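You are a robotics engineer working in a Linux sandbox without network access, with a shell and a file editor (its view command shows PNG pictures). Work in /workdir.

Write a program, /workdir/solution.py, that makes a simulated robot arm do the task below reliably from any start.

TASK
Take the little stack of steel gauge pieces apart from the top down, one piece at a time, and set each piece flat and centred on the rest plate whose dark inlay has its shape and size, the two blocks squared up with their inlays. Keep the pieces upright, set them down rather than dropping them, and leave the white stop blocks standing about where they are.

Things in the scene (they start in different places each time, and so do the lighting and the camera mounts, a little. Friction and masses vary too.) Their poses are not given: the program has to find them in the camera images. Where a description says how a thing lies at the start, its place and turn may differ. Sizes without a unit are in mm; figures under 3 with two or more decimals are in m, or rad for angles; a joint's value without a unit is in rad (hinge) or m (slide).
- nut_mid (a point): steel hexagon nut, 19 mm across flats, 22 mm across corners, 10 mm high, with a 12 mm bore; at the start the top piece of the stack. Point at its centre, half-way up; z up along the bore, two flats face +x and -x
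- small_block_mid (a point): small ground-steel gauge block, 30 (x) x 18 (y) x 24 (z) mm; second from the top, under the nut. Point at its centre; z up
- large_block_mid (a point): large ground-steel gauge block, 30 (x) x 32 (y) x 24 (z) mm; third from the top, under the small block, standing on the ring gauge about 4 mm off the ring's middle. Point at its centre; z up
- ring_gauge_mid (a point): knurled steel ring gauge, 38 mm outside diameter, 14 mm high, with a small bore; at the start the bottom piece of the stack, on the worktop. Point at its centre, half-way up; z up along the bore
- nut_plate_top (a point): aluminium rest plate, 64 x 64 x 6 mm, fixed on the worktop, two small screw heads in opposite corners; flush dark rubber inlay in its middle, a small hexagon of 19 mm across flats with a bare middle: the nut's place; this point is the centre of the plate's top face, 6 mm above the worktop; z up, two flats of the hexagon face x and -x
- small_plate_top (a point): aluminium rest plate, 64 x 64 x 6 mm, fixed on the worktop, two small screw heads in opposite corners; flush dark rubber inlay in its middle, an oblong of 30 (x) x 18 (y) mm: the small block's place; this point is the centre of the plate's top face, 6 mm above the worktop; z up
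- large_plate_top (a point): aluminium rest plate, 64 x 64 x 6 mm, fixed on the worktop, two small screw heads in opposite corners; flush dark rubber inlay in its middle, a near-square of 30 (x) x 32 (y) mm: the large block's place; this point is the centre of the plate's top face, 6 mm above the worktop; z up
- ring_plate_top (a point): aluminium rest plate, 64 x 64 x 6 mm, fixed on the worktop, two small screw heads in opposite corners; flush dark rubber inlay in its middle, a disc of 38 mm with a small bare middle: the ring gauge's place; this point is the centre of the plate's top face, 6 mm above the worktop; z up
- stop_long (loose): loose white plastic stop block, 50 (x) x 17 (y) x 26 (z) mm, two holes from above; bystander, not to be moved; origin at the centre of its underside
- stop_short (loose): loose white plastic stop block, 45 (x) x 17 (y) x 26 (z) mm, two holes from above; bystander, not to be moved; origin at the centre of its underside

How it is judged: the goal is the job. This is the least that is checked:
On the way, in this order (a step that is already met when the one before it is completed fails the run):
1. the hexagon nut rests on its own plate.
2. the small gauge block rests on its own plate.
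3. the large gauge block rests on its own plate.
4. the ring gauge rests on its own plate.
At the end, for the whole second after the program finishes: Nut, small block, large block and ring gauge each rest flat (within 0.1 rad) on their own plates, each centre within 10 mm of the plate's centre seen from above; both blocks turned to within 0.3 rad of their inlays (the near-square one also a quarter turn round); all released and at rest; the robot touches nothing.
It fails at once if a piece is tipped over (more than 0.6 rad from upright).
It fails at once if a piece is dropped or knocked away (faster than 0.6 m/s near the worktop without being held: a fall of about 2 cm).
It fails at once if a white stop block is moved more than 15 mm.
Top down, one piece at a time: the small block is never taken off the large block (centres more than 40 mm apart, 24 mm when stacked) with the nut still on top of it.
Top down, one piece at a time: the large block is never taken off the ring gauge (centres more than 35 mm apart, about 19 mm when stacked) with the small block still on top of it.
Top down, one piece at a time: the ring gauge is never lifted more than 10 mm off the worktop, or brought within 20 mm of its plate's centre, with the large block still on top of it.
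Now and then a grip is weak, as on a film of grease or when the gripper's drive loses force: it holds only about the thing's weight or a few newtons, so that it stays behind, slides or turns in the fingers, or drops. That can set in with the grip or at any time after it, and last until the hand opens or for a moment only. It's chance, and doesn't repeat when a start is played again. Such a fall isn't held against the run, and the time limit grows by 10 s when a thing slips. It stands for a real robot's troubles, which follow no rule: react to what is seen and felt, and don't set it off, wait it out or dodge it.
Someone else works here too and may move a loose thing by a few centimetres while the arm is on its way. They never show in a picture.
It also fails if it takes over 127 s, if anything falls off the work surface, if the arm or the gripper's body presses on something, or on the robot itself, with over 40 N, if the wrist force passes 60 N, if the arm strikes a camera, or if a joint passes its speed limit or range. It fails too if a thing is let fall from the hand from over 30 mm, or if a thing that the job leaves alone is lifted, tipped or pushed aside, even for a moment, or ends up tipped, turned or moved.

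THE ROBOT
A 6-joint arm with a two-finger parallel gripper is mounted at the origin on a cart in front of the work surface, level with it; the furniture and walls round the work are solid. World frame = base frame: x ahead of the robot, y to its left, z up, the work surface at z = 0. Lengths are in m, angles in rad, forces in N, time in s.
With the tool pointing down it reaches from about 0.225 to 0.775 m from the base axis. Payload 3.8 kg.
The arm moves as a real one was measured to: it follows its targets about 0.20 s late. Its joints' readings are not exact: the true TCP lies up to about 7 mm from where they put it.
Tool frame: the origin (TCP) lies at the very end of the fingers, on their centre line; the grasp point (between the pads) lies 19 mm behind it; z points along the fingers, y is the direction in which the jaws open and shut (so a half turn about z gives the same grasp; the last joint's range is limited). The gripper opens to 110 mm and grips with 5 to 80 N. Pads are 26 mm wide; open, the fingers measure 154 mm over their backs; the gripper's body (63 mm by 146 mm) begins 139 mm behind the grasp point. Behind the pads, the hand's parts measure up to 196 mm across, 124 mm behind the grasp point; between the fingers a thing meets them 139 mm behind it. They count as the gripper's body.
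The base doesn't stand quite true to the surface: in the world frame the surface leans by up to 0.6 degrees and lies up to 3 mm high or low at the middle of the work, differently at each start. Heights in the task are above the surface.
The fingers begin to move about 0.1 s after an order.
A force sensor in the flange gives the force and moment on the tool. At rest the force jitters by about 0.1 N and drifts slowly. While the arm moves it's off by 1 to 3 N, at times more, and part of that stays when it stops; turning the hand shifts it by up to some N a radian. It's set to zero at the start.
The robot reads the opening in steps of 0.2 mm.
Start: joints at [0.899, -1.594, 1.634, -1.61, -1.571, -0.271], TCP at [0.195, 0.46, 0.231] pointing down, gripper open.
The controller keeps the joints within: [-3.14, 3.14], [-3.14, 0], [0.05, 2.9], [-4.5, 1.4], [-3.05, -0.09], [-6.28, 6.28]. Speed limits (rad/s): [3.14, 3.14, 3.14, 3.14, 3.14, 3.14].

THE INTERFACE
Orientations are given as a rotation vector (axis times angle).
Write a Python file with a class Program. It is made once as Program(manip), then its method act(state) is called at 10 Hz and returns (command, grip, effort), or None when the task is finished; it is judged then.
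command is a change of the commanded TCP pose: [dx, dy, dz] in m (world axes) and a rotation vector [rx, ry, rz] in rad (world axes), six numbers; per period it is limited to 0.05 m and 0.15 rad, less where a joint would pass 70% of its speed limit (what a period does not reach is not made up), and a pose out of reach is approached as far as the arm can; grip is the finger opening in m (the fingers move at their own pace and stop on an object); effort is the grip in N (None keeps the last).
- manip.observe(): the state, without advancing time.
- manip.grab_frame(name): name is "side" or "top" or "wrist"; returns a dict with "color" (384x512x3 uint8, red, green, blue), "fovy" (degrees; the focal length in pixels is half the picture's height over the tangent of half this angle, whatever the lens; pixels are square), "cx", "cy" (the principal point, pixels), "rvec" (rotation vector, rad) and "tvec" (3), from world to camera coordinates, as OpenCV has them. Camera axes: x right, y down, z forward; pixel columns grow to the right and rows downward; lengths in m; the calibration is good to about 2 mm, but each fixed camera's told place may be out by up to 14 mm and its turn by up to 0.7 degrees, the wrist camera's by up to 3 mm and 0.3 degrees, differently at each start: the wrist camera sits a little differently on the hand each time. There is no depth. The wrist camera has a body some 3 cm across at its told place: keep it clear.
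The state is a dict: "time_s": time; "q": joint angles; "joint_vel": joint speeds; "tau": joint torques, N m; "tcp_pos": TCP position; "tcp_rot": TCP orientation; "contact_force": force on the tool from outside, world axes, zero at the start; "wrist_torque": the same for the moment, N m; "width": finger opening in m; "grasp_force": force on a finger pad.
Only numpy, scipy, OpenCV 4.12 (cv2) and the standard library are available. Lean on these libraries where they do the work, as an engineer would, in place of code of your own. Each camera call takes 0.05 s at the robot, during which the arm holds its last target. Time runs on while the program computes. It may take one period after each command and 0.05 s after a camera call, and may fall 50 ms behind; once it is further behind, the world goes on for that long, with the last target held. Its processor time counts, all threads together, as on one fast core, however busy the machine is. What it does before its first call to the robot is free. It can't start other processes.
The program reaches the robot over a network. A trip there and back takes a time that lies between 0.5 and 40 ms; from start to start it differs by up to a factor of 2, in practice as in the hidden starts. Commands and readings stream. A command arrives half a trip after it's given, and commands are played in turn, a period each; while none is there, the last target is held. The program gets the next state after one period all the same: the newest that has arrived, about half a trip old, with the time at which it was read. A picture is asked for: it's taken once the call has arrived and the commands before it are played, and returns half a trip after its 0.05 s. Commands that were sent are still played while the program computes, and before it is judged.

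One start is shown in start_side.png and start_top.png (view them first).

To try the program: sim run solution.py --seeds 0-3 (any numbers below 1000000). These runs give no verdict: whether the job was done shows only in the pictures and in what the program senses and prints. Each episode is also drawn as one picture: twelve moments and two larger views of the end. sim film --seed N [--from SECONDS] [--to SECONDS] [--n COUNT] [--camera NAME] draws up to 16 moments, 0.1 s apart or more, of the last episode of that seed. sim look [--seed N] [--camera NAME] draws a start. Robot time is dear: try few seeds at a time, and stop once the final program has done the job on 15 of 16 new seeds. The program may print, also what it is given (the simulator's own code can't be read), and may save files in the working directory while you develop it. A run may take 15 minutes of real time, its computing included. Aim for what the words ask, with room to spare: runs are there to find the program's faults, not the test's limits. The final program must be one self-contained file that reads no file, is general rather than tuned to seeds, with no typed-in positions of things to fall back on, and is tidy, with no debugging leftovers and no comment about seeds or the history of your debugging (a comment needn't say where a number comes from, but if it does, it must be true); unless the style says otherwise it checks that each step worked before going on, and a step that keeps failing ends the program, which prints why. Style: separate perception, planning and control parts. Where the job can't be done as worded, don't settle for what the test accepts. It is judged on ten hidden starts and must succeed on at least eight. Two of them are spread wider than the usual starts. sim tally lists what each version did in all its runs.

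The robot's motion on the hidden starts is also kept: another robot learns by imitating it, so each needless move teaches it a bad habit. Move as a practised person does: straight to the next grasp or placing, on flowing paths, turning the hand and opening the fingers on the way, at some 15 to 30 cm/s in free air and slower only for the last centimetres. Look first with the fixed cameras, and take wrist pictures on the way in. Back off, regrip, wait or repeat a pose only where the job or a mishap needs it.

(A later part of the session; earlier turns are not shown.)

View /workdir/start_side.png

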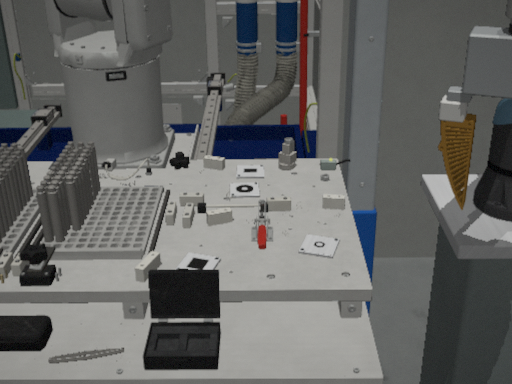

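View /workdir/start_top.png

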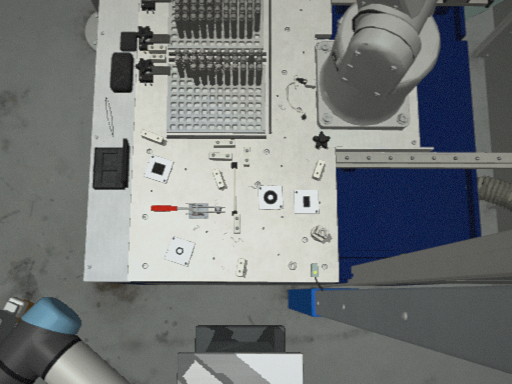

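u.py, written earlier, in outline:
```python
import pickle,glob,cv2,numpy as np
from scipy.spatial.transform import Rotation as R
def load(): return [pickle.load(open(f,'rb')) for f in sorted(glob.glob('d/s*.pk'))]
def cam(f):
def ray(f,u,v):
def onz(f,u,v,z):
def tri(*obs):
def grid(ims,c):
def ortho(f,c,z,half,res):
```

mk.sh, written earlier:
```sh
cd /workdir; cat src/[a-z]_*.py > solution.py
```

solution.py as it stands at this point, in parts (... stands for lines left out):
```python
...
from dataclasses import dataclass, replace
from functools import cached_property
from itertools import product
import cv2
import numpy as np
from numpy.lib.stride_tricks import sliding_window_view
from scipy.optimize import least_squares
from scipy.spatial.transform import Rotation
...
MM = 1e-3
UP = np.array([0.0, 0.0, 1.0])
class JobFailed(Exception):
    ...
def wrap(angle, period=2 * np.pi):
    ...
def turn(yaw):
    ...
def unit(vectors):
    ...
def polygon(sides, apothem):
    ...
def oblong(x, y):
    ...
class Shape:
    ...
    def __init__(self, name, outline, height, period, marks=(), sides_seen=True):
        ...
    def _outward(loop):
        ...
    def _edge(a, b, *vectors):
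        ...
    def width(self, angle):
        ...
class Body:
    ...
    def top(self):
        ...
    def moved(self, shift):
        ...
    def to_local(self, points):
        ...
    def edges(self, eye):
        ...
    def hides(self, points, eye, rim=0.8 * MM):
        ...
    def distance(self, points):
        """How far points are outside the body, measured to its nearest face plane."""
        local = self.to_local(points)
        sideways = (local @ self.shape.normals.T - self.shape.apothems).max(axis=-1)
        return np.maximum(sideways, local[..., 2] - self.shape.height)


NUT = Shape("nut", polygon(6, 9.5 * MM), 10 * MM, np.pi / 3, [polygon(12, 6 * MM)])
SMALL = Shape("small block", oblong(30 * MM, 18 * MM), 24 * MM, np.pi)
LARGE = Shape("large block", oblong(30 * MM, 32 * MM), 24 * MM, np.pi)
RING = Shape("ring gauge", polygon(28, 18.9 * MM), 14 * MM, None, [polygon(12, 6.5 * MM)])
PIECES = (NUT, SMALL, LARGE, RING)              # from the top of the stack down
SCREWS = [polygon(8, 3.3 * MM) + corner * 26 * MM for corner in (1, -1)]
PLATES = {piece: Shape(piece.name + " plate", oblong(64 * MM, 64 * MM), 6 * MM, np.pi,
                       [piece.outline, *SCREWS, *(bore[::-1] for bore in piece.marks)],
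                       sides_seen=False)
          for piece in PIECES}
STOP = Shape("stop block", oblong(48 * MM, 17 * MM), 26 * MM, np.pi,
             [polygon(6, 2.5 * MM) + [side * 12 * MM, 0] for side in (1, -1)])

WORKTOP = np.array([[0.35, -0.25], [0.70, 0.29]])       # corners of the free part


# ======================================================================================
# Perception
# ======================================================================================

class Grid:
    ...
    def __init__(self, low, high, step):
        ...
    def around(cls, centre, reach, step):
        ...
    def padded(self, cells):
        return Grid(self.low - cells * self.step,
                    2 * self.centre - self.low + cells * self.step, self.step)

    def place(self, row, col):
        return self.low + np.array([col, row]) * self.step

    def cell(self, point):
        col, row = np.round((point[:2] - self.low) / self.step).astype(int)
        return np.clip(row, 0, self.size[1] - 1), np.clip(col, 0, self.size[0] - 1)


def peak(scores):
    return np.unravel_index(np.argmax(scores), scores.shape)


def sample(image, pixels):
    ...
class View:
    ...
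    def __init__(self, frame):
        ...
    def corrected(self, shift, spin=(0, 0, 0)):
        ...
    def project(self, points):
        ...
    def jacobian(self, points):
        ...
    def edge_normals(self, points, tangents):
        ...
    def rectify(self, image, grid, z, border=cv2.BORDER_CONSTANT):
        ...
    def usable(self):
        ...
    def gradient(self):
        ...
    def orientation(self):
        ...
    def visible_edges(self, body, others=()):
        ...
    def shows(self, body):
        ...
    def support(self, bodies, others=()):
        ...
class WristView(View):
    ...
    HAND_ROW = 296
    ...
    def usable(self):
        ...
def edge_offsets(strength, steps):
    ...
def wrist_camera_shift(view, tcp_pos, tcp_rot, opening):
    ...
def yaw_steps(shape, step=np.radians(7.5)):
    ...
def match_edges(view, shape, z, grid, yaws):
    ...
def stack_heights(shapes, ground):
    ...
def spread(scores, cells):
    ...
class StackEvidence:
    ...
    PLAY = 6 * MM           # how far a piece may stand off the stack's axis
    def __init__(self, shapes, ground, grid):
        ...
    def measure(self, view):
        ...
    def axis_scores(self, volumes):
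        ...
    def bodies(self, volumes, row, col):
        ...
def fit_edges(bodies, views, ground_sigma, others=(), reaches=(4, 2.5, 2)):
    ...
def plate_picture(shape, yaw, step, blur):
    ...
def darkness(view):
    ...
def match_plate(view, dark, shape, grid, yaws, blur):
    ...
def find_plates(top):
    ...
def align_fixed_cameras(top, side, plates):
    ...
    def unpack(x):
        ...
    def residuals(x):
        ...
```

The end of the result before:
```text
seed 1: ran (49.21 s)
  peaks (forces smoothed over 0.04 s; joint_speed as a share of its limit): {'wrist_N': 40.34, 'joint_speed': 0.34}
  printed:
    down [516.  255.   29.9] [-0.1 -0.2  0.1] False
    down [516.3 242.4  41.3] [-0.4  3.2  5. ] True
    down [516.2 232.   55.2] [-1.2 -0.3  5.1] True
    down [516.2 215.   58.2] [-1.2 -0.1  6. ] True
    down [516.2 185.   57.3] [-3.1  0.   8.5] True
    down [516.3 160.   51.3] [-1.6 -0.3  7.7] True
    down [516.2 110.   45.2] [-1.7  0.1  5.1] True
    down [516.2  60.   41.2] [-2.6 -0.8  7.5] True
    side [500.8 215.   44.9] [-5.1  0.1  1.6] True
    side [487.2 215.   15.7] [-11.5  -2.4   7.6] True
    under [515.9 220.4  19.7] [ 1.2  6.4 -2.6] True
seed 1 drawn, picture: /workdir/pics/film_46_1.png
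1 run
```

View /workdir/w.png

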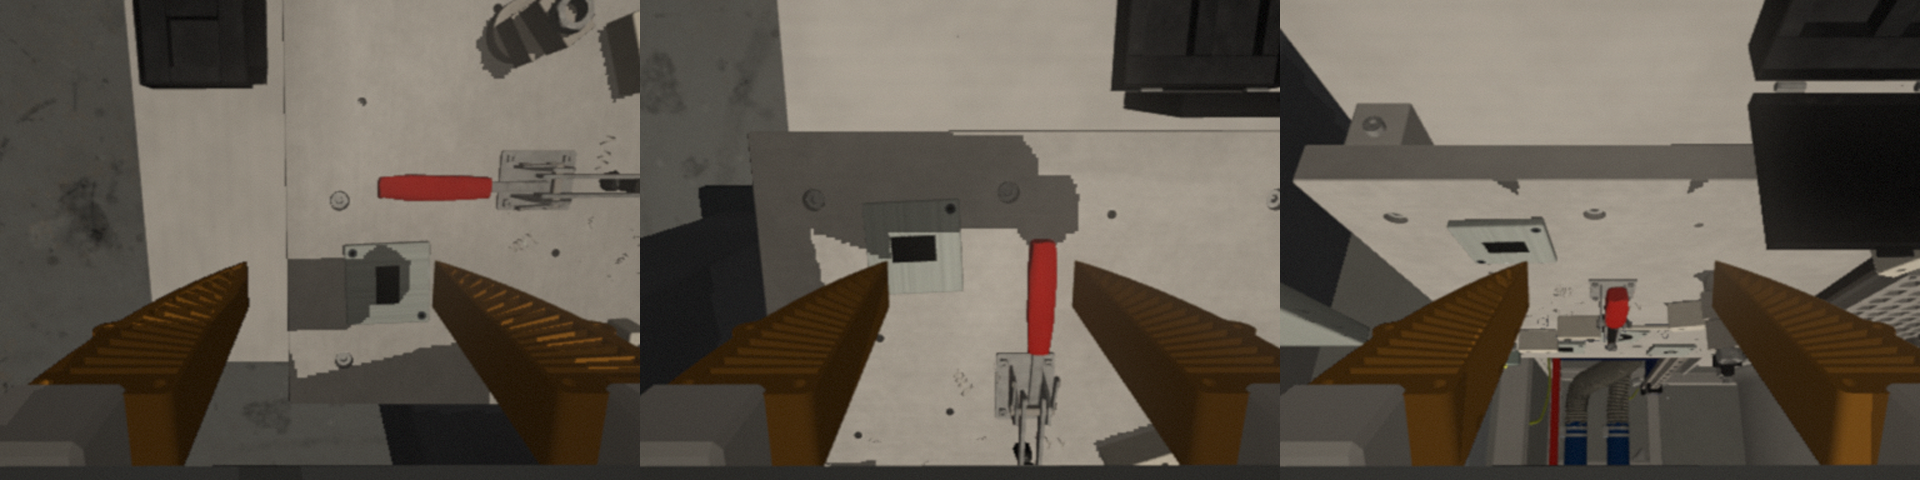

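```bash
cd /workdir; python3 - <<'E'
p='src/a_head.py';s=open(p).read()
s=s.replace('''WORKTOP = np.array([[0.35, -0.25], [0.70, 0.29]])       # corners of the free part
''','''# The cell: the free part of the worktop, and as (x from, x to, y up to) the tall
# furniture along its right-hand side: door post, frame post and the neighbouring robot.
WORKTOP = np.array([[0.35, -0.25], [0.70, 0.29]])
TALL_FURNITURE = np.array([[0.24, 0.32, -0.205], [0.32, 0.385, -0.28], [0.735, 1.0, -0.21]])

# The toggle clamp as rows of spheres (from y, to y, height, radius) about its red handle.
CLAMP_ROWS = np.array([[-27, 27, 45, 8.5], [-70, -30, 38, 9], [-155, -70, 27, 13],
                       [-105, -72, 8, 22]]) * MM
HANDLE_HEIGHT = CLAMP_ROWS[0, 2]
LOW_CLUTTER = 30 * MM       # height of the stops, and of a block on its plate

PAD_HALF = 13 * MM
TIP_SETBACK = 0.33 * MM     # a fingertip shows this far outside the opening that is read
''')
s=s.replace('''        return np.maximum(sideways, local[..., 2] - self.shape.height)
''','''        return np.maximum(sideways, np.maximum(local[..., 2] - self.shape.height, -local[..., 2]))

    def spheres(self):
        """The rim of the top face as an obstacle: rows of (x, y, z, radius)."""
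        rim = self.shape.points[self.shape.points[:, 2] > self.shape.height - 1e-6][::2]
        return np.c_[rim @ turn(self.yaw).T + self.pos, np.zeros(len(rim))]
''')
open(p,'w').write(s)
p='src/b_vision.py';s=open(p).read()
s=s.replace('''    def cell(self, point):
        col, row = np.round((point[:2] - self.low) / self.step).astype(int)
        return np.clip(row, 0, self.size[1] - 1), np.clip(col, 0, self.size[0] - 1)
''','''    def distances(self, point):
        """Each cell's distance from a point, seen from above."""
        rows, cols = np.ogrid[:self.size[1], :self.size[0]]
        return np.hypot(self.low[0] + cols * self.step - point[0],
                        self.low[1] + rows * self.step - point[1])
''')
s+='''

def find_clamp(top):
    """The toggle clamp as obstacle spheres, placed by its red handle."""
    grid = Grid(*WORKTOP, 1 * MM)
    image = top.rectify(top.rgb, grid, HANDLE_HEIGHT).astype(np.float32)
    redness = image[..., 0] - image[..., 1]
    if redness.max() < 30:
        raise JobFailed("the toggle clamp is not to be seen from above")
    x, y = grid.place(*np.mean(np.nonzero(redness > redness.max() / 2), axis=1))
    return np.array([[x, y + along, z, radius] for start, end, z, radius in CLAMP_ROWS
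                     for along in np.linspace(start, end, round((end - start) / (6 * MM)) + 1)])


def find_stack_candidates(top, side, taken):
    """Likely poses of the whole stack, best first; `taken` lists (place, radius) to skip."""
    def both(evidence):
        return [(a + b) / 2 for a, b in zip(evidence.measure(top), evidence.measure(side))]

    grid = Grid(WORKTOP[0] + 20 * MM, WORKTOP[1] - 20 * MM, 2.5 * MM)
    evidence = StackEvidence(PIECES, 0.0, grid)

    # From above the stack is a knot of edges with little around it.
    strength = np.hypot(top.gradient[..., 0], top.gradient[..., 1])
    busy = top.rectify(strength / (strength + 3 * top.gradient[..., 2]), grid.padded(16), 35 * MM)
    radius = Grid.around(np.zeros(2), 16 * grid.step, grid.step).distances((0, 0))
    inside, around = radius < 19 * MM, (radius > 29 * MM) & (radius < 40 * MM)
    knot = cv2.filter2D(busy, -1, inside / inside.sum() - 0.7 * around / around.sum())
    scores = evidence.axis_scores(both(evidence)) + 0.7 * knot[16:-16, 16:-16]
    for place, clearance in taken:
        scores[grid.distances(place) < clearance] = -1

    ranked = []
    for _ in range(5):
        axis, score = grid.place(*peak(scores)), scores.max()
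        scores[grid.distances(axis) < 30 * MM] = -1
        close = StackEvidence(PIECES, 0.0, Grid.around(axis, 12 * MM, 1.5 * MM))
        volumes = both(close)
        bodies = close.bodies(volumes, *peak(close.axis_scores(volumes)))
        upper = bodies[:2]
        ranked.append((score + 0.5 * (side.support(upper) + top.support(upper[:1])), bodies))
    return [bodies for _, bodies in sorted(ranked, key=lambda entry: -entry[0])]


def find_stops(views, centre, ground):
    """Stop blocks standing near a place, as far as the views show them."""
    grid, yaws = Grid.around(centre, 80 * MM, 2 * MM), yaw_steps(STOP, np.radians(10))
    volume = np.mean([match_edges(view, STOP, ground, grid, yaws) for view in views], axis=0)
    volume[:, grid.distances(centre) < 36 * MM] = 0
    stops = []
    for _ in range(3):
        k, row, col = peak(volume)
        guess = Body(STOP, np.r_[grid.place(row, col), ground], yaws[k])
        volume[:, grid.distances(guess.pos) < 25 * MM] = 0
        (stop,), _ = fit_edges([guess], views, 0.5 * MM, reaches=(3, 2))
        if np.mean([view.support([stop]) for view in views]) > 0.4:
            stops.append(stop)
    return stops


class Pile:
    """Pieces standing on one another, top first, followed through wrist views."""
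    SURE = 0.33             # edge support that tells the pile from chance

    def __init__(self, bodies, reach=54 * MM):
        self.bodies, self.reach = list(bodies), reach
        self.forget_views()

    def forget_views(self):
        self.views, self.volumes, self.evidence = [], [], None
        self.confirmed = False

    @property
    def top(self):
        return self.bodies[0]

    def update(self, view, ground, ground_sigma):
        """Take in a view. The pile stays confirmed while the newest view bears it out."""
        if view.shows(self.top) < 0.5:
            return
        if self.evidence is None:
            self.evidence = StackEvidence([b.shape for b in self.bodies], ground,
                                          Grid.around(self.top.pos, self.reach, 1.5 * MM))

        def search(volumes):
            return self.evidence.bodies(volumes, *peak(self.evidence.axis_scores(volumes)))

        def refine(bodies, views):
            grounded = [b.moved(UP * (ground - bodies[-1].pos[2])) for b in bodies]
            return fit_edges(grounded, views, ground_sigma / 4)[0]

        volumes = self.evidence.measure(view)
        alone = search(volumes)
        if self.views and np.linalg.norm((alone[0].pos - self.top.pos)[:2]) > 9 * MM:
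            alone = refine(alone, [view])
            if view.support(alone) > max(self.SURE, view.support(self.bodies) + 0.15):
                self.views, self.volumes = [], []           # it has been moved
        self.views, self.volumes = self.views[-4:] + [view], self.volumes[-4:] + [volumes]

        fresh = search([np.mean(part, axis=0) for part in zip(*self.volumes)])
        options = [refine(bodies, self.views) for bodies in (fresh, self.bodies)]
        self.bodies = max(options, key=lambda bodies: sum(v.support(bodies) for v in self.views))
        self.confirmed = view.support(self.bodies) > self.SURE


class Scene:
    """What is known of the things on the worktop."""

    def __init__(self, top, side):
        top, side, self.plates = align_fixed_cameras(top, side, find_plates(top))
        self._plates_from_afar = dict(self.plates)
        self._plate_views = {piece: [] for piece in PIECES}
        self._plate_sigmas = {}
        self._clamp = find_clamp(top)
        taken = [(plate.pos, 50 * MM) for plate in self.plates.values()]
        taken += [(sphere, 25 * MM) for sphere in self._clamp]
        first, *self.other_candidates = find_stack_candidates(top, side, taken)
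        self.stack = Pile(first)
        self.stops, self.placed = [], {}

    def plate_seen(self, piece):
        return piece in self._plate_sigmas

    def drift(self, place):
        """What to add near a place to a position given by the fixed cameras."""
        total, weights = np.zeros(3), 1e-9
        for piece in self._plate_sigmas:
            weight = (0.03 + np.linalg.norm((self.plates[piece].pos - place)[:2])) ** -4
            total += weight * (self.plates[piece].pos - self._plates_from_afar[piece].pos)
            weights += weight
        return total / weights

    def ground(self, place):
        """Height of the worktop at a place and its uncertainty, from the plates seen so far."""
        def terms(point):
            return np.r_[1.0, point[:2] - WORKTOP.mean(axis=0)]

        information, moment = np.diag(np.array([4 * MM, 0.008, 0.008]) ** -2), np.zeros(3)
        for piece, sigma in self._plate_sigmas.items():
            row, weight = terms(self.plates[piece].pos), 1 / (sigma ** 2 + (0.7 * MM) ** 2)
            information += weight * np.outer(row, row)
            moment += weight * row * self.plates[piece].pos[2]
        covariance, row = np.linalg.inv(information), terms(place)
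        return row @ covariance @ moment, np.sqrt(row @ covariance @ row)

    def obstacles(self, but=None):
        """Spheres (x, y, z, radius) on everything known to stand up from the worktop."""
        clamp = self._clamp + np.r_[self.drift(self._clamp[0, :3]), 0]
        bodies = [*self.stops, *self.placed.values()]
        if but is not self.stack:
            bodies += self.stack.bodies
        return np.vstack([clamp, *(body.spheres() for body in bodies)])

    def see_plates(self, view, wanted=None):
        """Refine the wanted plate, and any other that has had few views yet."""
        for piece, plate in self.plates.items():
            views = self._plate_views[piece]
            if piece in self.placed or (piece is not wanted and len(views) >= 3):
                continue
            if not views:
                plate = self._plates_from_afar[piece]
                plate = self.plates[piece] = plate.moved(self.drift(plate.pos))
            if view.shows(plate) < (0.55 if piece is wanted else 0.9):
                continue
            z, grid = plate.pos[2], Grid.around(plate.pos, (8 if views else 30) * MM, 1 * MM)
            scores = match_edges(view, plate.shape, z, grid, [plate.yaw])[0]
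            guess = Body(plate.shape, np.r_[grid.place(*peak(scores)), z], plate.yaw)
            if view.support([guess], self.stack.bodies) < 0.5:
                continue
            views[:] = views[-4:] + [view]
            (self.plates[piece],), self._plate_sigmas[piece] = fit_edges(
                [guess], views, 5 * MM, self.stack.bodies)

    def see_pile(self, view, pile):
        """Refine a pile, which stands on a plate or else on the worktop."""
        foot = pile.bodies[-1].pos
        ground, sigma = self.ground(foot)
        for plate in self.plates.values():
            if plate.distance(np.r_[foot[:2], plate.top]) < 1e-6:
                ground = plate.top
        pile.update(view, ground, sigma)
'''
open(p,'w').write(s)
E
cat > src/c_plan.py <<'E'


# ======================================================================================
# Planning
# ======================================================================================
# A pose is (x, y, z, yaw, lean): the TCP, the heading of the tool's x axis, and a lean
# about the jaw axis. The pads stay upright at any lean, so a piece taken and set down
# with the same lean stays upright too. Leaning keeps the forearm off the door post.

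YAW, LEAN = 3, 4
LEANS = np.radians([0, -6, 6, -12, 12, -18, 18, -24, 24, -30, 30, -36, 36])
YAW_MIDDLE, YAW_RANGE = -np.pi, 4.4     # well inside the last joint's range
ARM_MARGIN = 15 * MM
FINGER_MARGIN = 3 * MM
TIP_GAP = 4 * MM            # from the fingertips to whatever the piece stands on
JAW_ROOM = 8 * MM           # on each side of a piece when reaching for it
RELEASE_ROOM = 3.5 * MM     # and when letting it go
HEADROOM = 14 * MM          # over obstacles on the way
SLIDE_HEIGHT = 3 * MM       # of a piece over its plate when it goes in under the clamp

SPEED, VERTICAL_SPEED, ACCELERATION = 0.27, 0.16, 1.0
TURN_SPEED, TURN_ACCELERATION = 1.15, 4.0
RAMP = 0.5                  # longest time for speeding up or slowing down


def tool_axes(poses):
    """Rotation matrices (tool axes in columns) for an array of poses."""
    cy, sy = np.cos(poses[..., YAW]), np.sin(poses[..., YAW])
    cl, sl = np.cos(poses[..., LEAN]), np.sin(poses[..., LEAN])
    return np.stack([np.stack([cy * cl, sy, -cy * sl], -1), np.stack([sy * cl, -cy, -sy * sl], -1),
                     np.stack([-sl, 0 * sl, -cl], -1)], -2)


def arm_clearance(poses):
    """Distance from forearm, wrist and hand to the tall furniture, for each pose."""
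    axes = tool_axes(poses)
    tcp, tool = poses[..., :3], axes[..., 2]
    centre = tcp - 0.341 * tool
    pan = (np.arctan2(centre[..., 1], centre[..., 0])
           - np.arcsin(0.134 / np.linalg.norm(centre[..., :2], axis=-1)))
    ahead = np.stack([np.cos(pan), np.sin(pan), 0 * pan], -1)
    left = np.cross(UP, ahead)
    wrist = centre + 0.1 * unit(np.cross(left, tool)) - 0.134 * left
    out, high = np.sum(wrist * ahead, axis=-1), wrist[..., 2] - 0.163
    span = np.hypot(out, high)
    raised = np.arctan2(high, out) + np.arccos(
        np.clip((0.425 ** 2 + span ** 2 - 0.392 ** 2) / (2 * 0.425 * span), -1, 1))
    elbow = 0.425 * np.cos(raised)[..., None] * ahead

    spheres = [(elbow + (wrist - elbow) * t + 0.007 * left, 0.04) for t in np.linspace(0, 1, 14)]
    spheres += [(elbow - 0.01 * left, 0.065), (wrist - 0.02 * left, 0.045),
                (wrist + 0.134 * left, 0.06), (centre, 0.06)]
    spheres += [(tcp + axes @ offset, radius) for offset, radius in (
        ([0, 0.05, -0.16], 0.04), ([0, -0.05, -0.16], 0.04), ([0, 0.05, -0.23], 0.04),
        ([0, -0.05, -0.23], 0.04), ([-0.075, 0.014, -0.221], 0.025))]
    points = np.stack([point for point, _ in spheres], -2)[..., None, :]
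    x_from, x_to, y_to = TALL_FURNITURE.T
    gaps = np.hypot(np.maximum(0, np.maximum(x_from - points[..., 0], points[..., 0] - x_to)),
                    np.maximum(0, points[..., 1] - y_to))
    return (gaps.min(axis=-1) - [radius for _, radius in spheres]).min(axis=-1)


def finger_clearance(poses, openings, obstacles):
    """Distance from the wedge-shaped fingers to obstacle spheres, for each pose."""
    near = obstacles[np.linalg.norm(obstacles[:, :2] - poses.reshape(-1, 5)[0, :2], axis=1) < 0.13]
    local = (near[:, :3] - poses[..., None, :3]) @ tool_axes(poses)
    back = -local[..., 2]
    outward = np.abs(local[..., 1]) - np.asarray(openings)[..., None] / 2
    thickness = 3 * MM + np.minimum(0.5 * back, 10 * MM + 0.25 * back)
    gaps = np.maximum.reduce([np.abs(local[..., 0]) - PAD_HALF - 0.04 * back, -back,
                              -outward, 0.9 * (outward - thickness)])
    return (gaps - near[:, 3]).min(axis=-1, initial=1.0)


@dataclass(frozen=True, eq=False)
class Hold:
    """How a piece sits in the hand: its place and yaw relative to the TCP's heading."""
    shape: Shape
    offset: np.ndarray
    yaw: float
    lean: float

    @classmethod
    def planned(cls, body, yaw, lean):
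        """Pads astride the piece, with their lower corner just above its support."""
        sine = np.sin(lean)
        return cls(body.shape, np.array([PAD_HALF * sine, 0, -TIP_GAP - PAD_HALF * abs(sine)]),
                   body.yaw - yaw, lean)

    @property
    def width(self):
        return self.shape.width(np.pi / 2 - self.yaw)

    def body(self, pose):
        return Body(self.shape, pose[:3] + turn(pose[YAW]) @ self.offset, pose[YAW] + self.yaw)

    def pose(self, place, yaw):
        """The pose that has the piece's underside at a place."""
        return np.r_[place - turn(yaw) @ self.offset, yaw, self.lean]


def yaws_near(yaw, base, period):
    """The headings base + k * period within half a turn of `yaw` that the wrist allows."""
    count = round(2 * np.pi / period)
    yaws = yaw + wrap(base + period * np.arange(count) - yaw)
    return np.where(np.abs(yaws - YAW_MIDDLE) > YAW_RANGE, YAW_MIDDLE + wrap(yaws - YAW_MIDDLE), yaws)


def face_period(shape):
    """The turn between one way of gripping a shape and the next."""
    return 2 * np.pi / len(shape.outline) if shape.period else np.pi / 12


def pose_costs(poses, openings, obstacles):
    """Penalties for poses that bring the arm or the fingers close to something."""
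    arm, fingers = arm_clearance(poses), finger_clearance(poses, openings, obstacles)
    return (2000 * np.maximum(ARM_MARGIN - arm, 0) + 50 * np.maximum(ARM_MARGIN + 8 * MM - arm, 0)
            + 2000 * np.maximum(FINGER_MARGIN - fingers, 0) + 100 * np.maximum(9 * MM - fingers, 0))


@dataclass(frozen=True, eq=False)
class Placing:
    """Heading, offset from the plate's centre, and the step aside to come down at."""
    yaw: float
    nudge: np.ndarray
    sidestep: np.ndarray
    cost: float

    def pose(self, hold, plate):
        yaw = self.yaw
        if hold.shape in (SMALL, LARGE):
            yaw += wrap(plate.yaw - hold.yaw - yaw, np.pi / 2)
        return hold.pose(np.r_[plate.pos[:2], plate.top] + self.nudge, yaw)


def find_sidestep(hold, pose, obstacles):
    """The shortest step aside from which a held piece can come down and slide to a pose."""
    def clear(poses):
        body = hold.body(pose)
        piece = body.distance(obstacles[:, :3] - (poses[:, None, :3] - pose[:3])) - obstacles[:, 3]
        return min(piece.min(), finger_clearance(poses, hold.width, obstacles).min())

    obstacles = obstacles[np.linalg.norm(obstacles[:, :2] - pose[:2], axis=1) < 0.11]
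    column = np.outer(np.arange(0, 57, 8) * MM, np.eye(5)[2])
    if len(obstacles) == 0 or clear(pose + column) > FINGER_MARGIN:
        return np.zeros(3)
    for length, angle in product(np.array([10, 20, 32, 45]) * MM, np.arange(12) * np.pi / 6):
        step = length * np.array([np.cos(angle), np.sin(angle), 0, 0, 0])
        if (clear(pose + step + column) > 2 * FINGER_MARGIN
                and clear(pose + np.outer(np.linspace(0, 1, 6), step)) > FINGER_MARGIN / 2):
            return step[:3]
    return None


def placings(hold, yaw_now, plate, obstacles):
    """Ways to set a held piece on its plate, cheapest first, their way in not yet checked."""
    shape, centre = hold.shape, np.r_[plate.pos[:2], plate.top]
    if shape in (SMALL, LARGE):
        yaws = yaws_near(yaw_now, plate.yaw - hold.yaw, np.pi if shape is SMALL else np.pi / 2)
    else:
        yaws = yaws_near(yaw_now, yaw_now, np.pi / 12)
    crosswise = np.abs(wrap(yaws + hold.yaw - plate.yaw, np.pi)) > 1 if shape is LARGE else 0
    effort = np.abs(yaws - yaw_now) + 0.1 * np.abs(yaws - YAW_MIDDLE) + 2.5 * crosswise

    # Only where the clamp leaves no room is the piece set a little off centre.
    nearest = obstacles[np.argmin(np.linalg.norm(obstacles[:, :2] - centre[:2], axis=1)), :3]
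    away = unit((centre - nearest) * [1, 1, 0] + 1e-9)
    cramped = np.linalg.norm((centre - nearest)[:2]) < 45 * MM
    nudges = np.array([0, 2.5, 5] if cramped else [0]) * MM
    poses = np.array([hold.pose(centre, yaw) for yaw in yaws]) + np.outer(nudges, np.r_[away, 0, 0])[:, None]
    costs = effort + 1200 * nudges[:, None] + pose_costs(poses, hold.width + 2 * RELEASE_ROOM, obstacles)
    return [Placing(yaws[j], away * nudges[i], np.zeros(3), costs[i, j])
            for i, j in zip(*np.unravel_index(np.argsort(costs, axis=None)[:6], costs.shape))]


def choose_placing(hold, pose, plate, obstacles):
    """The best way to set down a piece that is held at a pose, or None."""
    best = None
    for option in placings(hold, pose[YAW], plate, obstacles):
        if best and option.cost >= best.cost:
            break
        goal = option.pose(hold, plate)
        sidestep = find_sidestep(hold, goal, obstacles)
        if sidestep is not None:
            cost = option.cost + 25 * np.linalg.norm(sidestep) + detour_cost(pose, goal)
            if best is None or cost < best.cost:
                best = replace(option, sidestep=sidestep, cost=cost)
    return best


def choose_grasp(body, pose_now, heading_for, plate, obstacles):
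    """The (yaw, lean) to take a piece with, counting the way there and on to its plate."""
    base = body.yaw if body.shape.period else heading_for[YAW]
    options = list(product(yaws_near(heading_for[YAW], base, face_period(body.shape)), LEANS))
    holds = [Hold.planned(body, *option) for option in options]
    poses = np.array([hold.pose(body.pos, yaw) for hold, (yaw, _) in zip(holds, options)])
    costs = (pose_costs(poses, [hold.width + 2 * JAW_ROOM for hold in holds], obstacles)
             + np.abs(poses[:, YAW] - heading_for[YAW]) + 0.1 * np.abs(poses[:, YAW] - YAW_MIDDLE)
             + np.where(poses[:, LEAN] > 0, 7, 4) * np.abs(poses[:, LEAN])
             + np.abs(poses[:, LEAN] - heading_for[LEAN]))

    # What each lean costs at best over the plate puts the options in a good order.
    all_round = yaws_near(YAW_MIDDLE, 0, np.pi / 12)
    over_plate = np.array([[[*plate.pos[:2], plate.top + TIP_GAP, yaw, lean] for yaw in all_round]
                           for lean in LEANS])
    shortfall = 2000 * np.maximum(ARM_MARGIN - 8 * MM - arm_clearance(over_plate).max(axis=1), 0)
    bounds = costs + np.tile(shortfall, len(options) // len(LEANS))

    best, best_cost = None, np.inf
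    for i in np.argsort(bounds)[:24]:
        if bounds[i] >= best_cost:
            break
        placing = choose_placing(holds[i], poses[i], plate, obstacles)
        if placing:
            cost = costs[i] + placing.cost + detour_cost(pose_now, poses[i])
            if cost < best_cost:
                best, best_cost = i, cost
    if best is None or arm_clearance(poses[best]) < ARM_MARGIN / 2:
        raise JobFailed(f"no grasp of the {body.shape.name} keeps the arm and the fingers clear")
    return options[best]


@dataclass(frozen=True, eq=False)
class Stroke:
    """A smooth change of pose. A motion is the sum of overlapping strokes."""
    start: float
    duration: float
    change: np.ndarray

    @property
    def end(self):
        return self.start + self.duration

    def progress(self, times):
        ramp = min(RAMP, self.duration / 2)

        def ramped(t):
            within = np.clip(t, 0, ramp)
            return (within - ramp / np.pi * np.sin(np.pi * within / ramp)) / 2 + np.maximum(t - ramp, 0)

        t, cruise = np.asarray(times) - self.start, self.duration - ramp
        return (ramped(t) - ramped(t - cruise)) / cruise

    def time_at(self, share):
        times = np.linspace(self.start, self.end, 40)
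        return np.interp(share, self.progress(times), times)


def duration_for(distance, speed, acceleration):
    distance = abs(distance)
    if distance > speed * RAMP:
        return distance / speed + RAMP
    return max(2 * distance / speed, min(np.sqrt(2 * np.pi * distance / acceleration), 2 * RAMP))


def vertical(start, height, speed=VERTICAL_SPEED):
    return Stroke(start, max(duration_for(height, speed, ACCELERATION), 0.2), np.eye(5)[2] * height)


def total(base, strokes, times):
    """The poses reached at the given times."""
    return base + sum((np.multiply.outer(s.progress(times), s.change) for s in strokes),
                      np.zeros(np.shape(times) + (5,)))


def crossings(start, change, least=0.0):
    """Ways across at height, plainest first, as (cost, strokes).

    The hand may turn early or late on the way, and may swing out from the door post.
    """
    shift, spin = change * [1, 1, 0, 0, 0], change * [0, 0, 0, 1, 1]
    length = np.linalg.norm(shift)
    turning = duration_for(np.linalg.norm(spin), TURN_SPEED, TURN_ACCELERATION)
    for swing, (begin, share) in product((0, 0.04, 0.08, 0.13, 0.19), ((0, 1), (0, 0.6), (0.4, 0.6))):
        moving = duration_for(np.hypot(length, 3 * swing), SPEED, ACCELERATION)
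        duration = max(moving, turning / share, least, 0.3)
        strokes = [Stroke(start, duration, shift), Stroke(start + begin * duration, share * duration, spin)]
        if swing:
            out = np.eye(5)[1] * swing
            strokes += [Stroke(start, duration / 2, out), Stroke(start + duration / 2, duration / 2, -out)]
        yield 10 * swing + 0.5 * (share < 1), strokes


def clear_crossing(base, others, ways):
    """The first of the ways that keeps the arm clear, as (cost, strokes), or None."""
    for cost, strokes in ways:
        times = np.linspace(strokes[0].start, strokes[0].end, 24)
        gaps = arm_clearance(total(base, others + strokes, times))
        if gaps.min() > min(ARM_MARGIN, gaps[0], gaps[-1]) - 3 * MM:
            return cost, strokes
    return None


def detour_cost(start, goal):
    way = clear_crossing(start, [], crossings(0.0, goal - start))
    return way[0] if way else 50.0


def travel_height(start, goal, floor, obstacles):
    """How high the lowest point of the hand or its load has to be between two poses."""
    path = np.linspace(start[:2], goal[:2], 30)
    gaps = np.linalg.norm(obstacles[:, None, :2] - path, axis=2).min(axis=1) - obstacles[:, 3]
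    tops = (obstacles[:, 2] + obstacles[:, 3])[gaps < 50 * MM]
    return tops.max(initial=floor + LOW_CLUTTER) + HEADROOM


def plan_route(now, base, running, goal, cruise, entry=None):
    """Strokes to add to the running ones for an arc up to height `cruise`, across and down.

    The way across is finished before the TCP sinks below `entry`.
    """
    here = total(base, running, now)
    end = base + sum((s.change for s in running), np.zeros(5))
    across = [s.end for s in running if np.any(s.change[[0, 1, YAW, LEAN]])]
    strokes, leave = [], now
    if np.linalg.norm((goal - here)[:2]) < 4 * MM and np.abs(goal - here)[YAW:].max() < 0.1:
        cruise = min(cruise, max(here[2], goal[2]))
    if cruise > end[2] + 1 * MM:
        strokes.append(vertical(now, cruise - end[2]))
    if cruise > here[2] + 5 * MM:
        times = now + np.arange(0, 2, 0.05)
        clear = min(cruise - 4 * MM, max(here[2] + 10 * MM, cruise - 25 * MM))
        leave = times[np.argmax(total(base, running + strokes, times)[:, 2] >= clear)]

    way = clear_crossing(base, running + strokes,
                         crossings(leave, goal - end, max(across, default=leave) - leave))
    if way is None:
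        raise JobFailed("no route keeps the arm clear of the door post")
    crossing = way[1][0]
    level = max(cruise, end[2])
    if level > cruise + 30 * MM and crossing.duration > 1.0:
        sink = cruise + 15 * MM - level
        strokes.append(Stroke(leave, crossing.duration, np.eye(5)[2] * sink))
        level += sink

    descent = vertical(0.0, goal[2] - level, 0.12)
    lead = 0.35
    if entry is not None and level - goal[2] > 1 * MM:
        lead = min(0.5, 0.12 + descent.time_at(np.clip((level - entry) / (level - goal[2]), 0, 1)))
    return strokes + way[1] + [replace(descent, start=max(crossing.end - lead, leave))]
E
cat > src/d_control.py <<'E'


# ======================================================================================
# Control
# ======================================================================================

PERIOD = 0.1
GRIP_FORCE = 16.0
CREEP_SPEED = 0.010
TOUCH_FORCE = 4.0


class Arm:
    """Plays strokes as commands and keeps the latest readings."""

    def __init__(self, state):
        self.state, self.clock, self.strokes = state, 0.0, []
        self.base = self.pose_read(YAW_MIDDLE)
        self.opening = state["width"]
        self._sent_pos = np.array(state["tcp_pos"])
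        self._sent_rot = Rotation.from_rotvec(state["tcp_rot"])
        self._pushes = []

    def pose_read(self, near_yaw):
        axes = Rotation.from_rotvec(self.state["tcp_rot"]).as_matrix()
        yaw = near_yaw + wrap(np.arctan2(axes[0, 1], -axes[1, 1]) - near_yaw)
        return np.r_[self.state["tcp_pos"], yaw, np.arctan2(-axes[2, 0], -axes[2, 2])]

    @property
    def pose(self):
        """Where the hand is."""
        return self.pose_read(self.target[YAW])

    @property
    def target(self):
        """Where it has been told to be by now."""
        return total(self.base, self.strokes, self.clock)

    @property
    def goal(self):
        """Where it will be when all strokes are played."""
        return self.base + sum((s.change for s in self.strokes), np.zeros(5))

    @property
    def time_left(self):
        return max((s.end for s in self.strokes), default=self.clock) - self.clock

    @property
    def push(self):
        """Upward force on the hand, less the sensor's recent offset."""
        if len(self._pushes) < 5:
            return 0.0
        return self._pushes[-1] - np.median(self._pushes[:-2])

    def sense(self, state):
        self.state = state
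        self._pushes = self._pushes[-11:] + [state["contact_force"][2]]

    def route(self, goal, cruise, entry=None):
        """Head for a goal, blending into the strokes under way."""
        self.strokes = [s for s in self.strokes if s.start < self.clock]
        self.strokes += plan_route(self.clock, self.base, self.strokes, goal, cruise, entry)

    def add(self, change, duration, delay=0.0):
        self.strokes.append(Stroke(self.clock + delay, duration, change))

    def halt(self, pose=None):
        self.base, self.strokes = self.target if pose is None else pose, []

    def resync(self):
        """Accept that the controller's target is where the resting arm stands."""
        self._sent_pos = np.array(self.state["tcp_pos"])
        self._sent_rot = Rotation.from_rotvec(self.state["tcp_rot"])

    def command(self):
        self.clock += PERIOD
        self.base = self.base + sum((s.change for s in self.strokes if s.end <= self.clock), np.zeros(5))
        self.strokes = [s for s in self.strokes if s.end > self.clock]
        target = self.target
        shift = target[:3] - self._sent_pos
        spin = (Rotation.from_matrix(tool_axes(target)) * self._sent_rot.inv()).as_rotvec()
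        share = 1 / max(1.0, np.linalg.norm(shift) / 0.04, np.linalg.norm(spin) / 0.14)
        self._sent_pos = self._sent_pos + share * shift
        self._sent_rot = Rotation.from_rotvec(share * spin) * self._sent_rot
        return share * np.r_[shift, spin], self.opening, GRIP_FORCE


# ======================================================================================
# The job
# ======================================================================================

class Mishap(Exception):
    """A step went wrong in a way that another try may put right."""


class Program:
    """Runs the job as a generator that yields once for each control period."""
    TRIES = 5

    def __init__(self, manip):
        self.manip = manip
        self.arm = self.scene = self.hold = self.pile = None
        self.camera_shift = np.zeros(3)
        self.last_look = -np.inf
        self.job = self.run()

    def act(self, state):
        if self.arm is None:
            self.arm = Arm(state)
        self.arm.sense(state)
        try:
            next(self.job)
        except StopIteration:
            return None
        except JobFailed as failure:
            print(f"Stopping: {failure}.")
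            return None
        return self.arm.command()

    def run(self):
        self.survey()
        for piece in PIECES:
            self.pile = self.scene.stack
            for _ in range(self.TRIES):
                try:
                    yield from self.reach()
                    yield from self.grasp()
                    yield from self.carry()
                    yield from self.release()
                    break
                except Mishap as mishap:
                    print(f"{self.arm.state['time_s']:.1f} s, {piece.name}: {mishap}")
                    yield from self.recover(piece)
            else:
                raise JobFailed(f"the {piece.name} could not be placed in {self.TRIES} tries")
        yield from self.settle()
        print("All four pieces are on their plates.")

    def survey(self):
        top, side, wrist = (self.manip.grab_frame(name) for name in ("top", "side", "wrist"))
        pose = self.arm.pose
        self.camera_shift = wrist_camera_shift(View(wrist), pose[:3], tool_axes(pose), self.arm.opening)
        self.scene = Scene(View(top), View(side))

    def look(self):
        self.last_look = self.arm.clock
        view = WristView(self.manip.grab_frame("wrist")).corrected(self.camera_shift)
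        if self.hold:
            view.held = (self.hold.body(self.arm.pose),)
        return view

    def look_due(self, place, within):
        """Pictures are taken near the place of interest, at short intervals."""
        return (self.arm.clock - self.last_look > 0.25
                and np.linalg.norm(self.arm.pose[:2] - place[:2]) < within)

    def settle(self):
        arm = self.arm
        while arm.time_left > 0:
            yield
        for _ in range(8):
            if np.linalg.norm((arm.pose - arm.goal)[:3]) < 1 * MM:
                return
            yield

    def reach(self):
        """Bring the open fingers astride the top piece, looking at it on the way."""
        arm, scene, pile = self.arm, self.scene, self.pile
        pile.forget_views()
        grasp, planned_for, waited = None, None, 0
        while True:
            body = pile.top
            low = body.pos[2] + TIP_GAP < scene.ground(body.pos)[0] + LOW_CLUTTER
            over = body.top + 6 * MM
            if grasp is None:
                grasp = choose_grasp(body, arm.target, arm.goal, scene.plates[body.shape],
                                     scene.obstacles(but=pile))
            yaw, lean = grasp
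            if body.shape.period:
                yaw += wrap(body.yaw - yaw, face_period(body.shape))
            hold = Hold.planned(body, yaw, lean)
            goal = hold.pose(body.pos, yaw)
            dip = PAD_HALF * abs(np.sin(lean))
            if not pile.confirmed:
                goal[2] = over + dip + 14 * MM
            error = goal - arm.goal
            sinking = any(s.change[2] < 0 and s.start < arm.clock for s in arm.strokes) or not arm.strokes
            inside = arm.target[2] - dip < over + 12 * MM and sinking and planned_for is not None
            small = np.linalg.norm(error[:3]) < 4 * MM and np.abs(error[YAW:]).max() < 0.12
            if small and planned_for is not None:
                if np.linalg.norm(error[:3]) > 0.3 * MM or abs(error[YAW]) > 0.02:
                    arm.add(error, 0.4)
            else:
                if inside:
                    arm.halt()
                floor = scene.ground(body.pos)[0]
                cruise = max(travel_height(arm.target, goal, floor, scene.obstacles(but=pile)),
                             body.top + 20 * MM)
                arm.route(goal, cruise + PAD_HALF * max(abs(np.sin(arm.target[LEAN])), abs(np.sin(lean))),
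                          over + dip)
            planned_for = body
            if arm.pose[2] - dip > scene.ground(arm.pose)[0] + LOW_CLUTTER + 8 * MM or waited or inside:
                arm.opening = hold.width + 2 * JAW_ROOM

            yield
            if arm.push > TOUCH_FORCE + 2 and inside:
                touched = arm.pose
                arm.halt(touched + np.eye(5)[2] * 2.5 * MM)
                if touched[2] - goal[2] > 4 * MM:
                    raise Mishap("the fingers met something on the way down")
                yield from self.settle()
                return
            astride = arm.target[2] - dip < body.top
            if pile.confirmed and arm.time_left <= 0 and np.linalg.norm((arm.pose - goal)[:3]) < 1.5 * MM:
                return
            waited = waited + 1 if arm.time_left <= 0 else 0
            if waited > 9:
                if not pile.confirmed:
                    raise Mishap("it is not where it was expected")
                arm.resync()
                waited = 0
            if not astride and self.look_due(body.pos, 0.17 if scene.placed else 0.33):
                view, was_confirmed = self.look(), pile.confirmed
                scene.see_plates(view)
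                scene.see_pile(view, pile)
                moved = np.linalg.norm((pile.top.pos - body.pos)[:2]) > 6 * MM
                turned = body.shape.period and abs(wrap(pile.top.yaw - body.yaw, face_period(body.shape))) > 0.15
                if low and pile.confirmed and (moved or not was_confirmed):
                    scene.stops = find_stops([view], pile.top.pos, scene.ground(body.pos)[0])
                if pile.confirmed and (moved or turned or not was_confirmed):
                    grasp = None

    def grasp(self):
        """Close on the piece and check its width."""
        arm, body = self.arm, self.pile.top
        pose = arm.goal
        offset = turn(-pose[YAW]) @ (body.pos - pose[:3]) * [1, 0, 1]
        yaw = body.yaw - pose[YAW]
        if body.shape.period:
            yaw -= wrap(yaw + np.pi / 2, face_period(body.shape))
        hold = Hold(body.shape, offset, yaw, pose[LEAN])
        arm.opening = hold.width - 10 * MM
        width = np.inf
        for _ in range(8):
            yield
            steady, width = abs(arm.state["width"] - width) < 0.5 * MM, arm.state["width"]
            if steady and width < hold.width + JAW_ROOM:
                break
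        if body.shape is LARGE and abs(width - hold.width) > 1 * MM:
            hold = replace(hold, yaw=hold.yaw + np.pi / 2)
        if not -2 * MM < width - hold.width < 3.5 * MM:
            raise Mishap(f"the fingers closed to {width / MM:.0f} mm instead of {hold.width / MM:.0f}")
        self.hold = hold

    def check_hold(self):
        if self.arm.state["width"] < self.hold.width - 4 * MM:
            raise Mishap("it slipped out of the fingers")

    def carry(self):
        """Take the piece to its plate and lower it until it is felt to stand there."""
        arm, scene, hold = self.arm, self.scene, self.hold
        piece = hold.shape
        self.pile.bodies.pop(0)
        placing = choose_placing(hold, arm.goal, scene.plates[piece], scene.obstacles())
        if placing is None:
            raise JobFailed(f"there is no room to set the {piece.name} on its plate")

        def above_plate():
            return placing.pose(hold, scene.plates[piece]) + np.r_[placing.sidestep + UP * SLIDE_HEIGHT, 0, 0]

        def set_out():
            goal = above_plate()
            bottom = travel_height(arm.target, goal, scene.plates[piece].pos[2], scene.obstacles())
            arm.route(goal, bottom - hold.offset[2])

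        set_out()
        while arm.time_left > 0.15:
            yield
            self.check_hold()
            landing = arm.pose[2] - arm.goal[2] < 25 * MM and np.linalg.norm((arm.pose - arm.goal)[:2]) < 10 * MM
            if landing and arm.push > TOUCH_FORCE + 2:
                break
            if arm.time_left > 0.4 and self.look_due(scene.plates[piece].pos, 0.12):
                scene.see_plates(self.look(), piece)
                arm.add(above_plate() - arm.goal, float(np.clip(arm.time_left - 0.3, 0.4, 1.0)))

        if placing.sidestep.any():
            length = np.linalg.norm(placing.sidestep)
            arm.add(np.r_[-placing.sidestep, 0, 0], duration_for(length, 0.06, ACCELERATION), 0.1)
            while arm.time_left > 0.2:
                yield
                self.check_hold()

        expected = placing.pose(hold, scene.plates[piece])[2]
        while arm.push < TOUCH_FORCE:
            if arm.pose[2] < expected - 8 * MM:
                raise Mishap("its plate was not felt")
            arm.add(np.eye(5)[2] * -CREEP_SPEED * PERIOD, PERIOD)
            yield
            self.check_hold()
        rest = arm.goal
        rest[2] = arm.pose[2] + 0.4 * MM
        arm.halt(rest)

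    def release(self):
        """Let go, draw back along the fingers and check in passing how the piece stands."""
        arm, scene, hold = self.arm, self.scene, self.hold
        piece, plate = hold.shape, scene.plates[hold.shape]
        body = hold.body(arm.goal)
        body = body.moved(UP * (plate.top - body.pos[2]))
        yield
        arm.opening = hold.width + 2 * RELEASE_ROOM
        for _ in range(6):
            yield
            if arm.state["width"] > hold.width + RELEASE_ROOM:
                break
        self.hold = None
        rise = LOW_CLUTTER + HEADROOM + 10 * MM
        back = -tool_axes(arm.goal)[:, 2]
        arm.add(np.r_[back * rise / back[2], 0, 0], duration_for(rise, VERTICAL_SPEED, ACCELERATION))
        while arm.time_left > 0.35:
            yield
        self.pile = Pile([body], reach=24 * MM)
        scene.see_pile(self.look(), self.pile)
        scene.placed[piece] = body

    def recover(self, piece):
        raise JobFailed("no recovery yet")
        yield
E
sh mk.sh
cat > dev.py <<'E'
import pickle, os, time
exec(open('/workdir/solution.py').read())
_P=Program
class Rec:
    def __init__(s,m,prog): s.m=m;s.prog=prog;s.f=None
    def put(s,x): pickle.dump(x,s.f);s.f.flush()
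    def grab_frame(s,n):
        f=s.m.grab_frame(n);s.put(('frame',n,f));return f
class Program(_P):
    def __init__(s,m):
        s.rec=Rec(m,s);os.makedirs('/workdir/r',exist_ok=True);s.name='/workdir/r/%d_%d.pk'%(time.time()%1e6,os.getpid());s.rec.f=open(s.name,'wb');print(s.name);super().__init__(s.rec)
    def act(s,st):
        s.rec.put(('state',st));c=super().act(st);s.rec.put(('cmd',c));return c
    def t(s): return '%.1f'%s.arm.state['time_s']
    def grasp(s):
        b=s.pile.top;g=s.arm.goal
        yield from super().grasp()
        print(s.t(),'grasp',b.shape.name,(b.pos*1e3).round(1),'yaw %.0f lean %.0f'%tuple(np.degrees(g[3:])),'w %.1f/%.1f f %.1f'%(s.arm.state['width']*1e3,s.hold.width*1e3,s.arm.state['grasp_force']),'sup',[round(v.support(s.pile.bodies),2) for v in s.pile.views],'stops',len(s.scene.stops))
    def release(s):
        h=s.hold;p=s.scene.plates[h.shape];b=h.body(s.arm.goal);t=s.t();g=s.arm.goal
        try: yield from super().release()
        finally:
            q=s.pile
            print(t,'  set dz %.1f yaw %.0f'%((b.pos[2]-p.top)*1e3,np.degrees(g[3])),'nv',len(s.scene._plate_views[h.shape]),*(['seen',((q.top.pos-p.pos)[:2]*1e3).round(1),'%.0f'%np.degrees(wrap(q.top.yaw-p.yaw,np.pi)),'sup %.2f'%q.views[-1].support(q.bodies)] if q.views else ['unseen']))
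E
cat > plan_test.py <<'E'
from u import *
from solution import *
import time
np.set_printoptions(precision=0,suppress=True,linewidth=200)
for k,d in enumerate(load()):
    t=time.process_time();sc=Scene(View(d['top']),View(d['side']));t=time.process_time()-t
    pose=Arm(d['st']).base;o='%d %.2f %s'%(k,t,sc.stack.top.pos[:2]*1e3)
    for pc in PIECES:
        b=sc.stack.top;t=time.process_time()
        try:
            y,l=choose_grasp(b,pose,pose,sc.plates[pc],sc.obstacles(but=sc.stack));t=time.process_time()-t
            h=Hold.planned(b,y,l);g=h.pose(b.pos,y);sc.stack.bodies.pop(0);p=choose_placing(h,g,sc.plates[pc],sc.obstacles());e=p.pose(h,sc.plates[pc])
            o+=' | %.0fms %.0f L%.0f %.0f c%.1f'%(t*1e3,np.degrees(y-pose[3]),np.degrees(l),np.degrees(e[3]-y),p.cost)
            dc=detour_cost(pose,g),detour_cost(g,e)
            if max(dc)>0:o+=' D%.1f,%.1f'%dc
            if p.sidestep.any() or p.nudge.any(): o+=' S%s N%s'%(p.sidestep[:2]*1e3,p.nudge[:2]*1e3)
            pose=e;sc.placed[pc]=h.body(e)
        except JobFailed as e: o+=' FAIL';sc.stack.bodies.pop(0)
    print(o)
E
python3 plan_test.py
```

```text
0 0.76 [ 422. -172.] | 7ms -15 L-30 0 c0.1 | 10ms -15 L-30 -72 c1.3 | 7ms 72 L-30 30 c0.6 | 11ms 0 L-30 0 c0.1
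1 0.68 [603. 149.] | 21ms -7 L-6 0 c0.1 | 8ms 0 L0 33 c0.7 | 11ms 27 L-24 -33 c0.7 | 16ms 0 L0 0 c0.3
2 0.68 [ 599. -132.] | 14ms 0 L0 0 c0.1 | 10ms 8 L0 -73 c1.3 | 9ms 66 L-24 -37 c1.0 | 17ms 0 L-18 0 c0.1
3 0.71 [586. -31.] | 32ms 23 L-12 0 c0.2 | 30ms -105 L-6 81 c1.9 | 7ms 17 L0 17 c0.5 | 12ms 0 L0 0 c0.2
4 0.73 [446.  71.] | 11ms 0 L-18 0 c0.1 | 29ms -30 L0 -57 c1.0 | 12ms -25 L0 68 c1.2 | 35ms 0 L-18 15 c0.4
5 0.72 [557. -50.] | 26ms 23 L-18 -30 c0.6 | 20ms 30 L0 -92 c1.9 | 535ms 2 L-36 -10 c6.8 S[20.  0.] N[ 2. -0.] | 12ms 0 L0 0 c0.0
6 0.71 [440. 226.] | 17ms -7 L-6 0 c0.5 | 18ms -67 L-18 32 c0.6 | 16ms -32 L0 -63 c1.2 | 15ms 0 L0 0 c0.4
7 0.77 [599. 160.] | 6ms -15 L0 0 c0.1 | 28ms -75 L-12 97 c1.9 | 9ms -7 L0 -65 c1.1 | 12ms 0 L-12 0 c0.0
8 0.73 [432. 173.] | 21ms -15 L0 0 c0.1 | 11ms -7 L-36 28 c0.6 | 20ms 55 L-18 -43 c0.9 | 12ms 0 L0 0 c0.1
9 0.70 [655. 186.] | 23ms 30 L-6 0 c0.2 | 7ms 23 L0 30 c0.8 | 18ms -45 L-30 4 c0.3 | 11ms 0 L0 0 c0.2
10 0.68 [442. -68.] | 31ms 0 L-12 0 c0.1 | 9ms 23 L-6 -89 c1.6 | 14ms 44 L-24 65 c1.4 | 11ms 0 L-6 0 c0.2
11 0.73 [570. -60.] | 8ms -7 L-18 0 c0.1 | 20ms 30 L0 79 c1.7 | 10ms -4 L0 45 c1.1 | 64ms -60 L-18 0 c0.3
12 0.72 [538. -53.] | 16ms -15 L0 0 c0.1 | 10ms -23 L0 -59 c1.1 | 18ms 67 L-24 54 c1.1 | 19ms 0 L-12 0 c0.2
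13 0.69 [610. 192.] | 27ms 8 L-24 -30 c0.6 | 10ms 37 L-18 10 c0.3 | 16ms -40 L-12 -56 c1.0 | 12ms 0 L0 0 c0.0
14 0.71 [440. 111.] | 22ms -7 L-6 0 c0.2 | 20ms -23 L-24 74 c1.9 | 10ms 16 L-6 -44 c0.9 | 193ms 0 L0 0 c0.9 S[16. 28.] N[0. 0.]
15 0.71 [644. 152.] | 22ms -15 L0 0 c0.1 | 16ms 38 L-6 -66 c1.5 | 11ms -17 L-30 20 c0.4 | 17ms 0 L-12 0 c0.0
16 0.71 [636. 159.] | 22ms -7 L0 0 c0.1 | 29ms -60 L-18 97 c1.9 | 10ms 1 L0 51 c1.2 | 17ms 0 L-6 0 c0.3
17 0.70 [428. 104.] | 22ms -22 L0 0 c0.1 | 21ms 30 L-24 11 c0.7 | 32ms -3 L-18 16 c2.9 | 12ms 0 L-6 0 c0.2
18 0.74 [ 436. -203.] | 54ms -7 L-30 75 c2.4 S[ 0. 20.] N[-0.  0.] | 5ms -60 L-36 -59 c1.0 | 5ms 36 L-30 4 c0.2 | 12ms 0 L-30 0 c0.1
19 0.72 [599. 162.] | 15ms 0 L0 0 c0.1 | 12ms -8 L-12 44 c0.9 | 10ms -44 L-24 -27 c0.5 | 12ms 0 L0 0 c0.1
20 0.71 [626. -96.] | 23ms 0 L-18 0 c0.1 | 11ms 0 L0 -55 c1.0 | 9ms 47 L-12 -47 c0.8 | 12ms 0 L0 0 c0.0
21 0.73 [612.  75.] | 25ms 23 L-12 15 c0.4 | 11ms 15 L0 -46 c0.9 | 27ms 31 L-18 -83 c1.8 | 12ms 0 L0 0 c0.0
22 0.70 [622.  11.] | 56ms 38 L-12 0 c0.2 | 26ms -7 L0 72 c1.5 D0.5,0.0 | 21ms -19 L-18 22 c1.1 D0.0,0.4 | 93ms 0 L0 0 c0.3 D0.9,0.0
23 0.69 [640. 174.] | 26ms 8 L-24 -15 c0.4 | 121ms -45 L0 -47 c0.9 | 10ms 40 L-12 12 c0.2 | 16ms 0 L-12 0 c0.0
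24 0.71 [ 546. -166.] | 23ms -7 L-12 0 c0.2 | 12ms 38 L-12 77 c1.6 | 5ms -77 L-12 0 c0.2 | 13ms 0 L-12 0 c0.2
25 0.70 [ 540. -123.] | 22ms 8 L-6 0 c0.1 | 9ms 23 L-12 -18 c0.5 | 21ms 48 L-24 -55 c1.1 | 12ms 0 L-6 0 c0.1
26 0.68 [406. -86.] | 14ms 0 L-12 0 c0.1 | 17ms 0 L-12 -38 c0.7 | 9ms 38 L-12 26 c0.6 | 43ms -15 L-12 0 c0.6 D0.0,0.4
27 0.65 [ 530. -124.] | 14ms 8 L-6 0 c0.1 | 17ms -37 L-6 31 c0.7 | 13ms 14 L-18 88 c1.8 | 45ms -60 L-18 0 c0.2
28 0.73 [467. -49.] | 19ms -15 L-12 0 c0.1 | 8ms 0 L-6 -30 c0.6 | 7ms 23 L-6 -55 c1.0 | 13ms 0 L-12 0 c0.0
29 0.73 [ 452. -215.] | 12ms 0 L-36 0 c0.1 | 5ms 23 L-36 10 c0.4 | 5ms -18 L-36 26 c0.9 | 11ms 0 L-36 0 c0.2
30 0.74 [591. 134.] | 6ms 0 L-6 0 c0.1 | 6ms 23 L0 9 c0.3 | 7ms -24 L0 -6 c0.7 | 12ms 15 L-6 0 c0.1
31 0.72 [436. 243.] | 9ms 23 L0 0 c0.2 | 14ms -38 L0 70 c1.4 | 34ms 12 L-24 -72 c1.5 | 19ms -15 L-18 0 c0.1
32 0.73 [ 574. -117.] | 22ms 0 L-12 0 c0.3 | 575ms -45 L-36 -20 c2.8 S[20.  0.] N[0. 0.] | 13ms -32 L0 -56 c1.1 | 33ms 0 L12 -15 c0.5
33 0.66 [617. 194.] | 22ms -15 L0 0 c0.1 | 23ms 38 L0 -31 c0.7 | 14ms -6 L-18 -34 c0.6 | 16ms 0 L-18 0 c0.1
34 0.68 [ 464. -126.] | 22ms -22 L-18 0 c0.1 | 12ms -22 L-18 81 c1.6 | 16ms 17 L-36 5 c0.4 | 13ms 0 L-18 0 c0.2
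35 0.67 [404. 202.] | 34ms -37 L-24 0 c0.1 | 14ms 52 L-12 -15 c0.4 | 6ms 8 L0 -16 c0.4 | 23ms 0 L-12 0 c0.2
```

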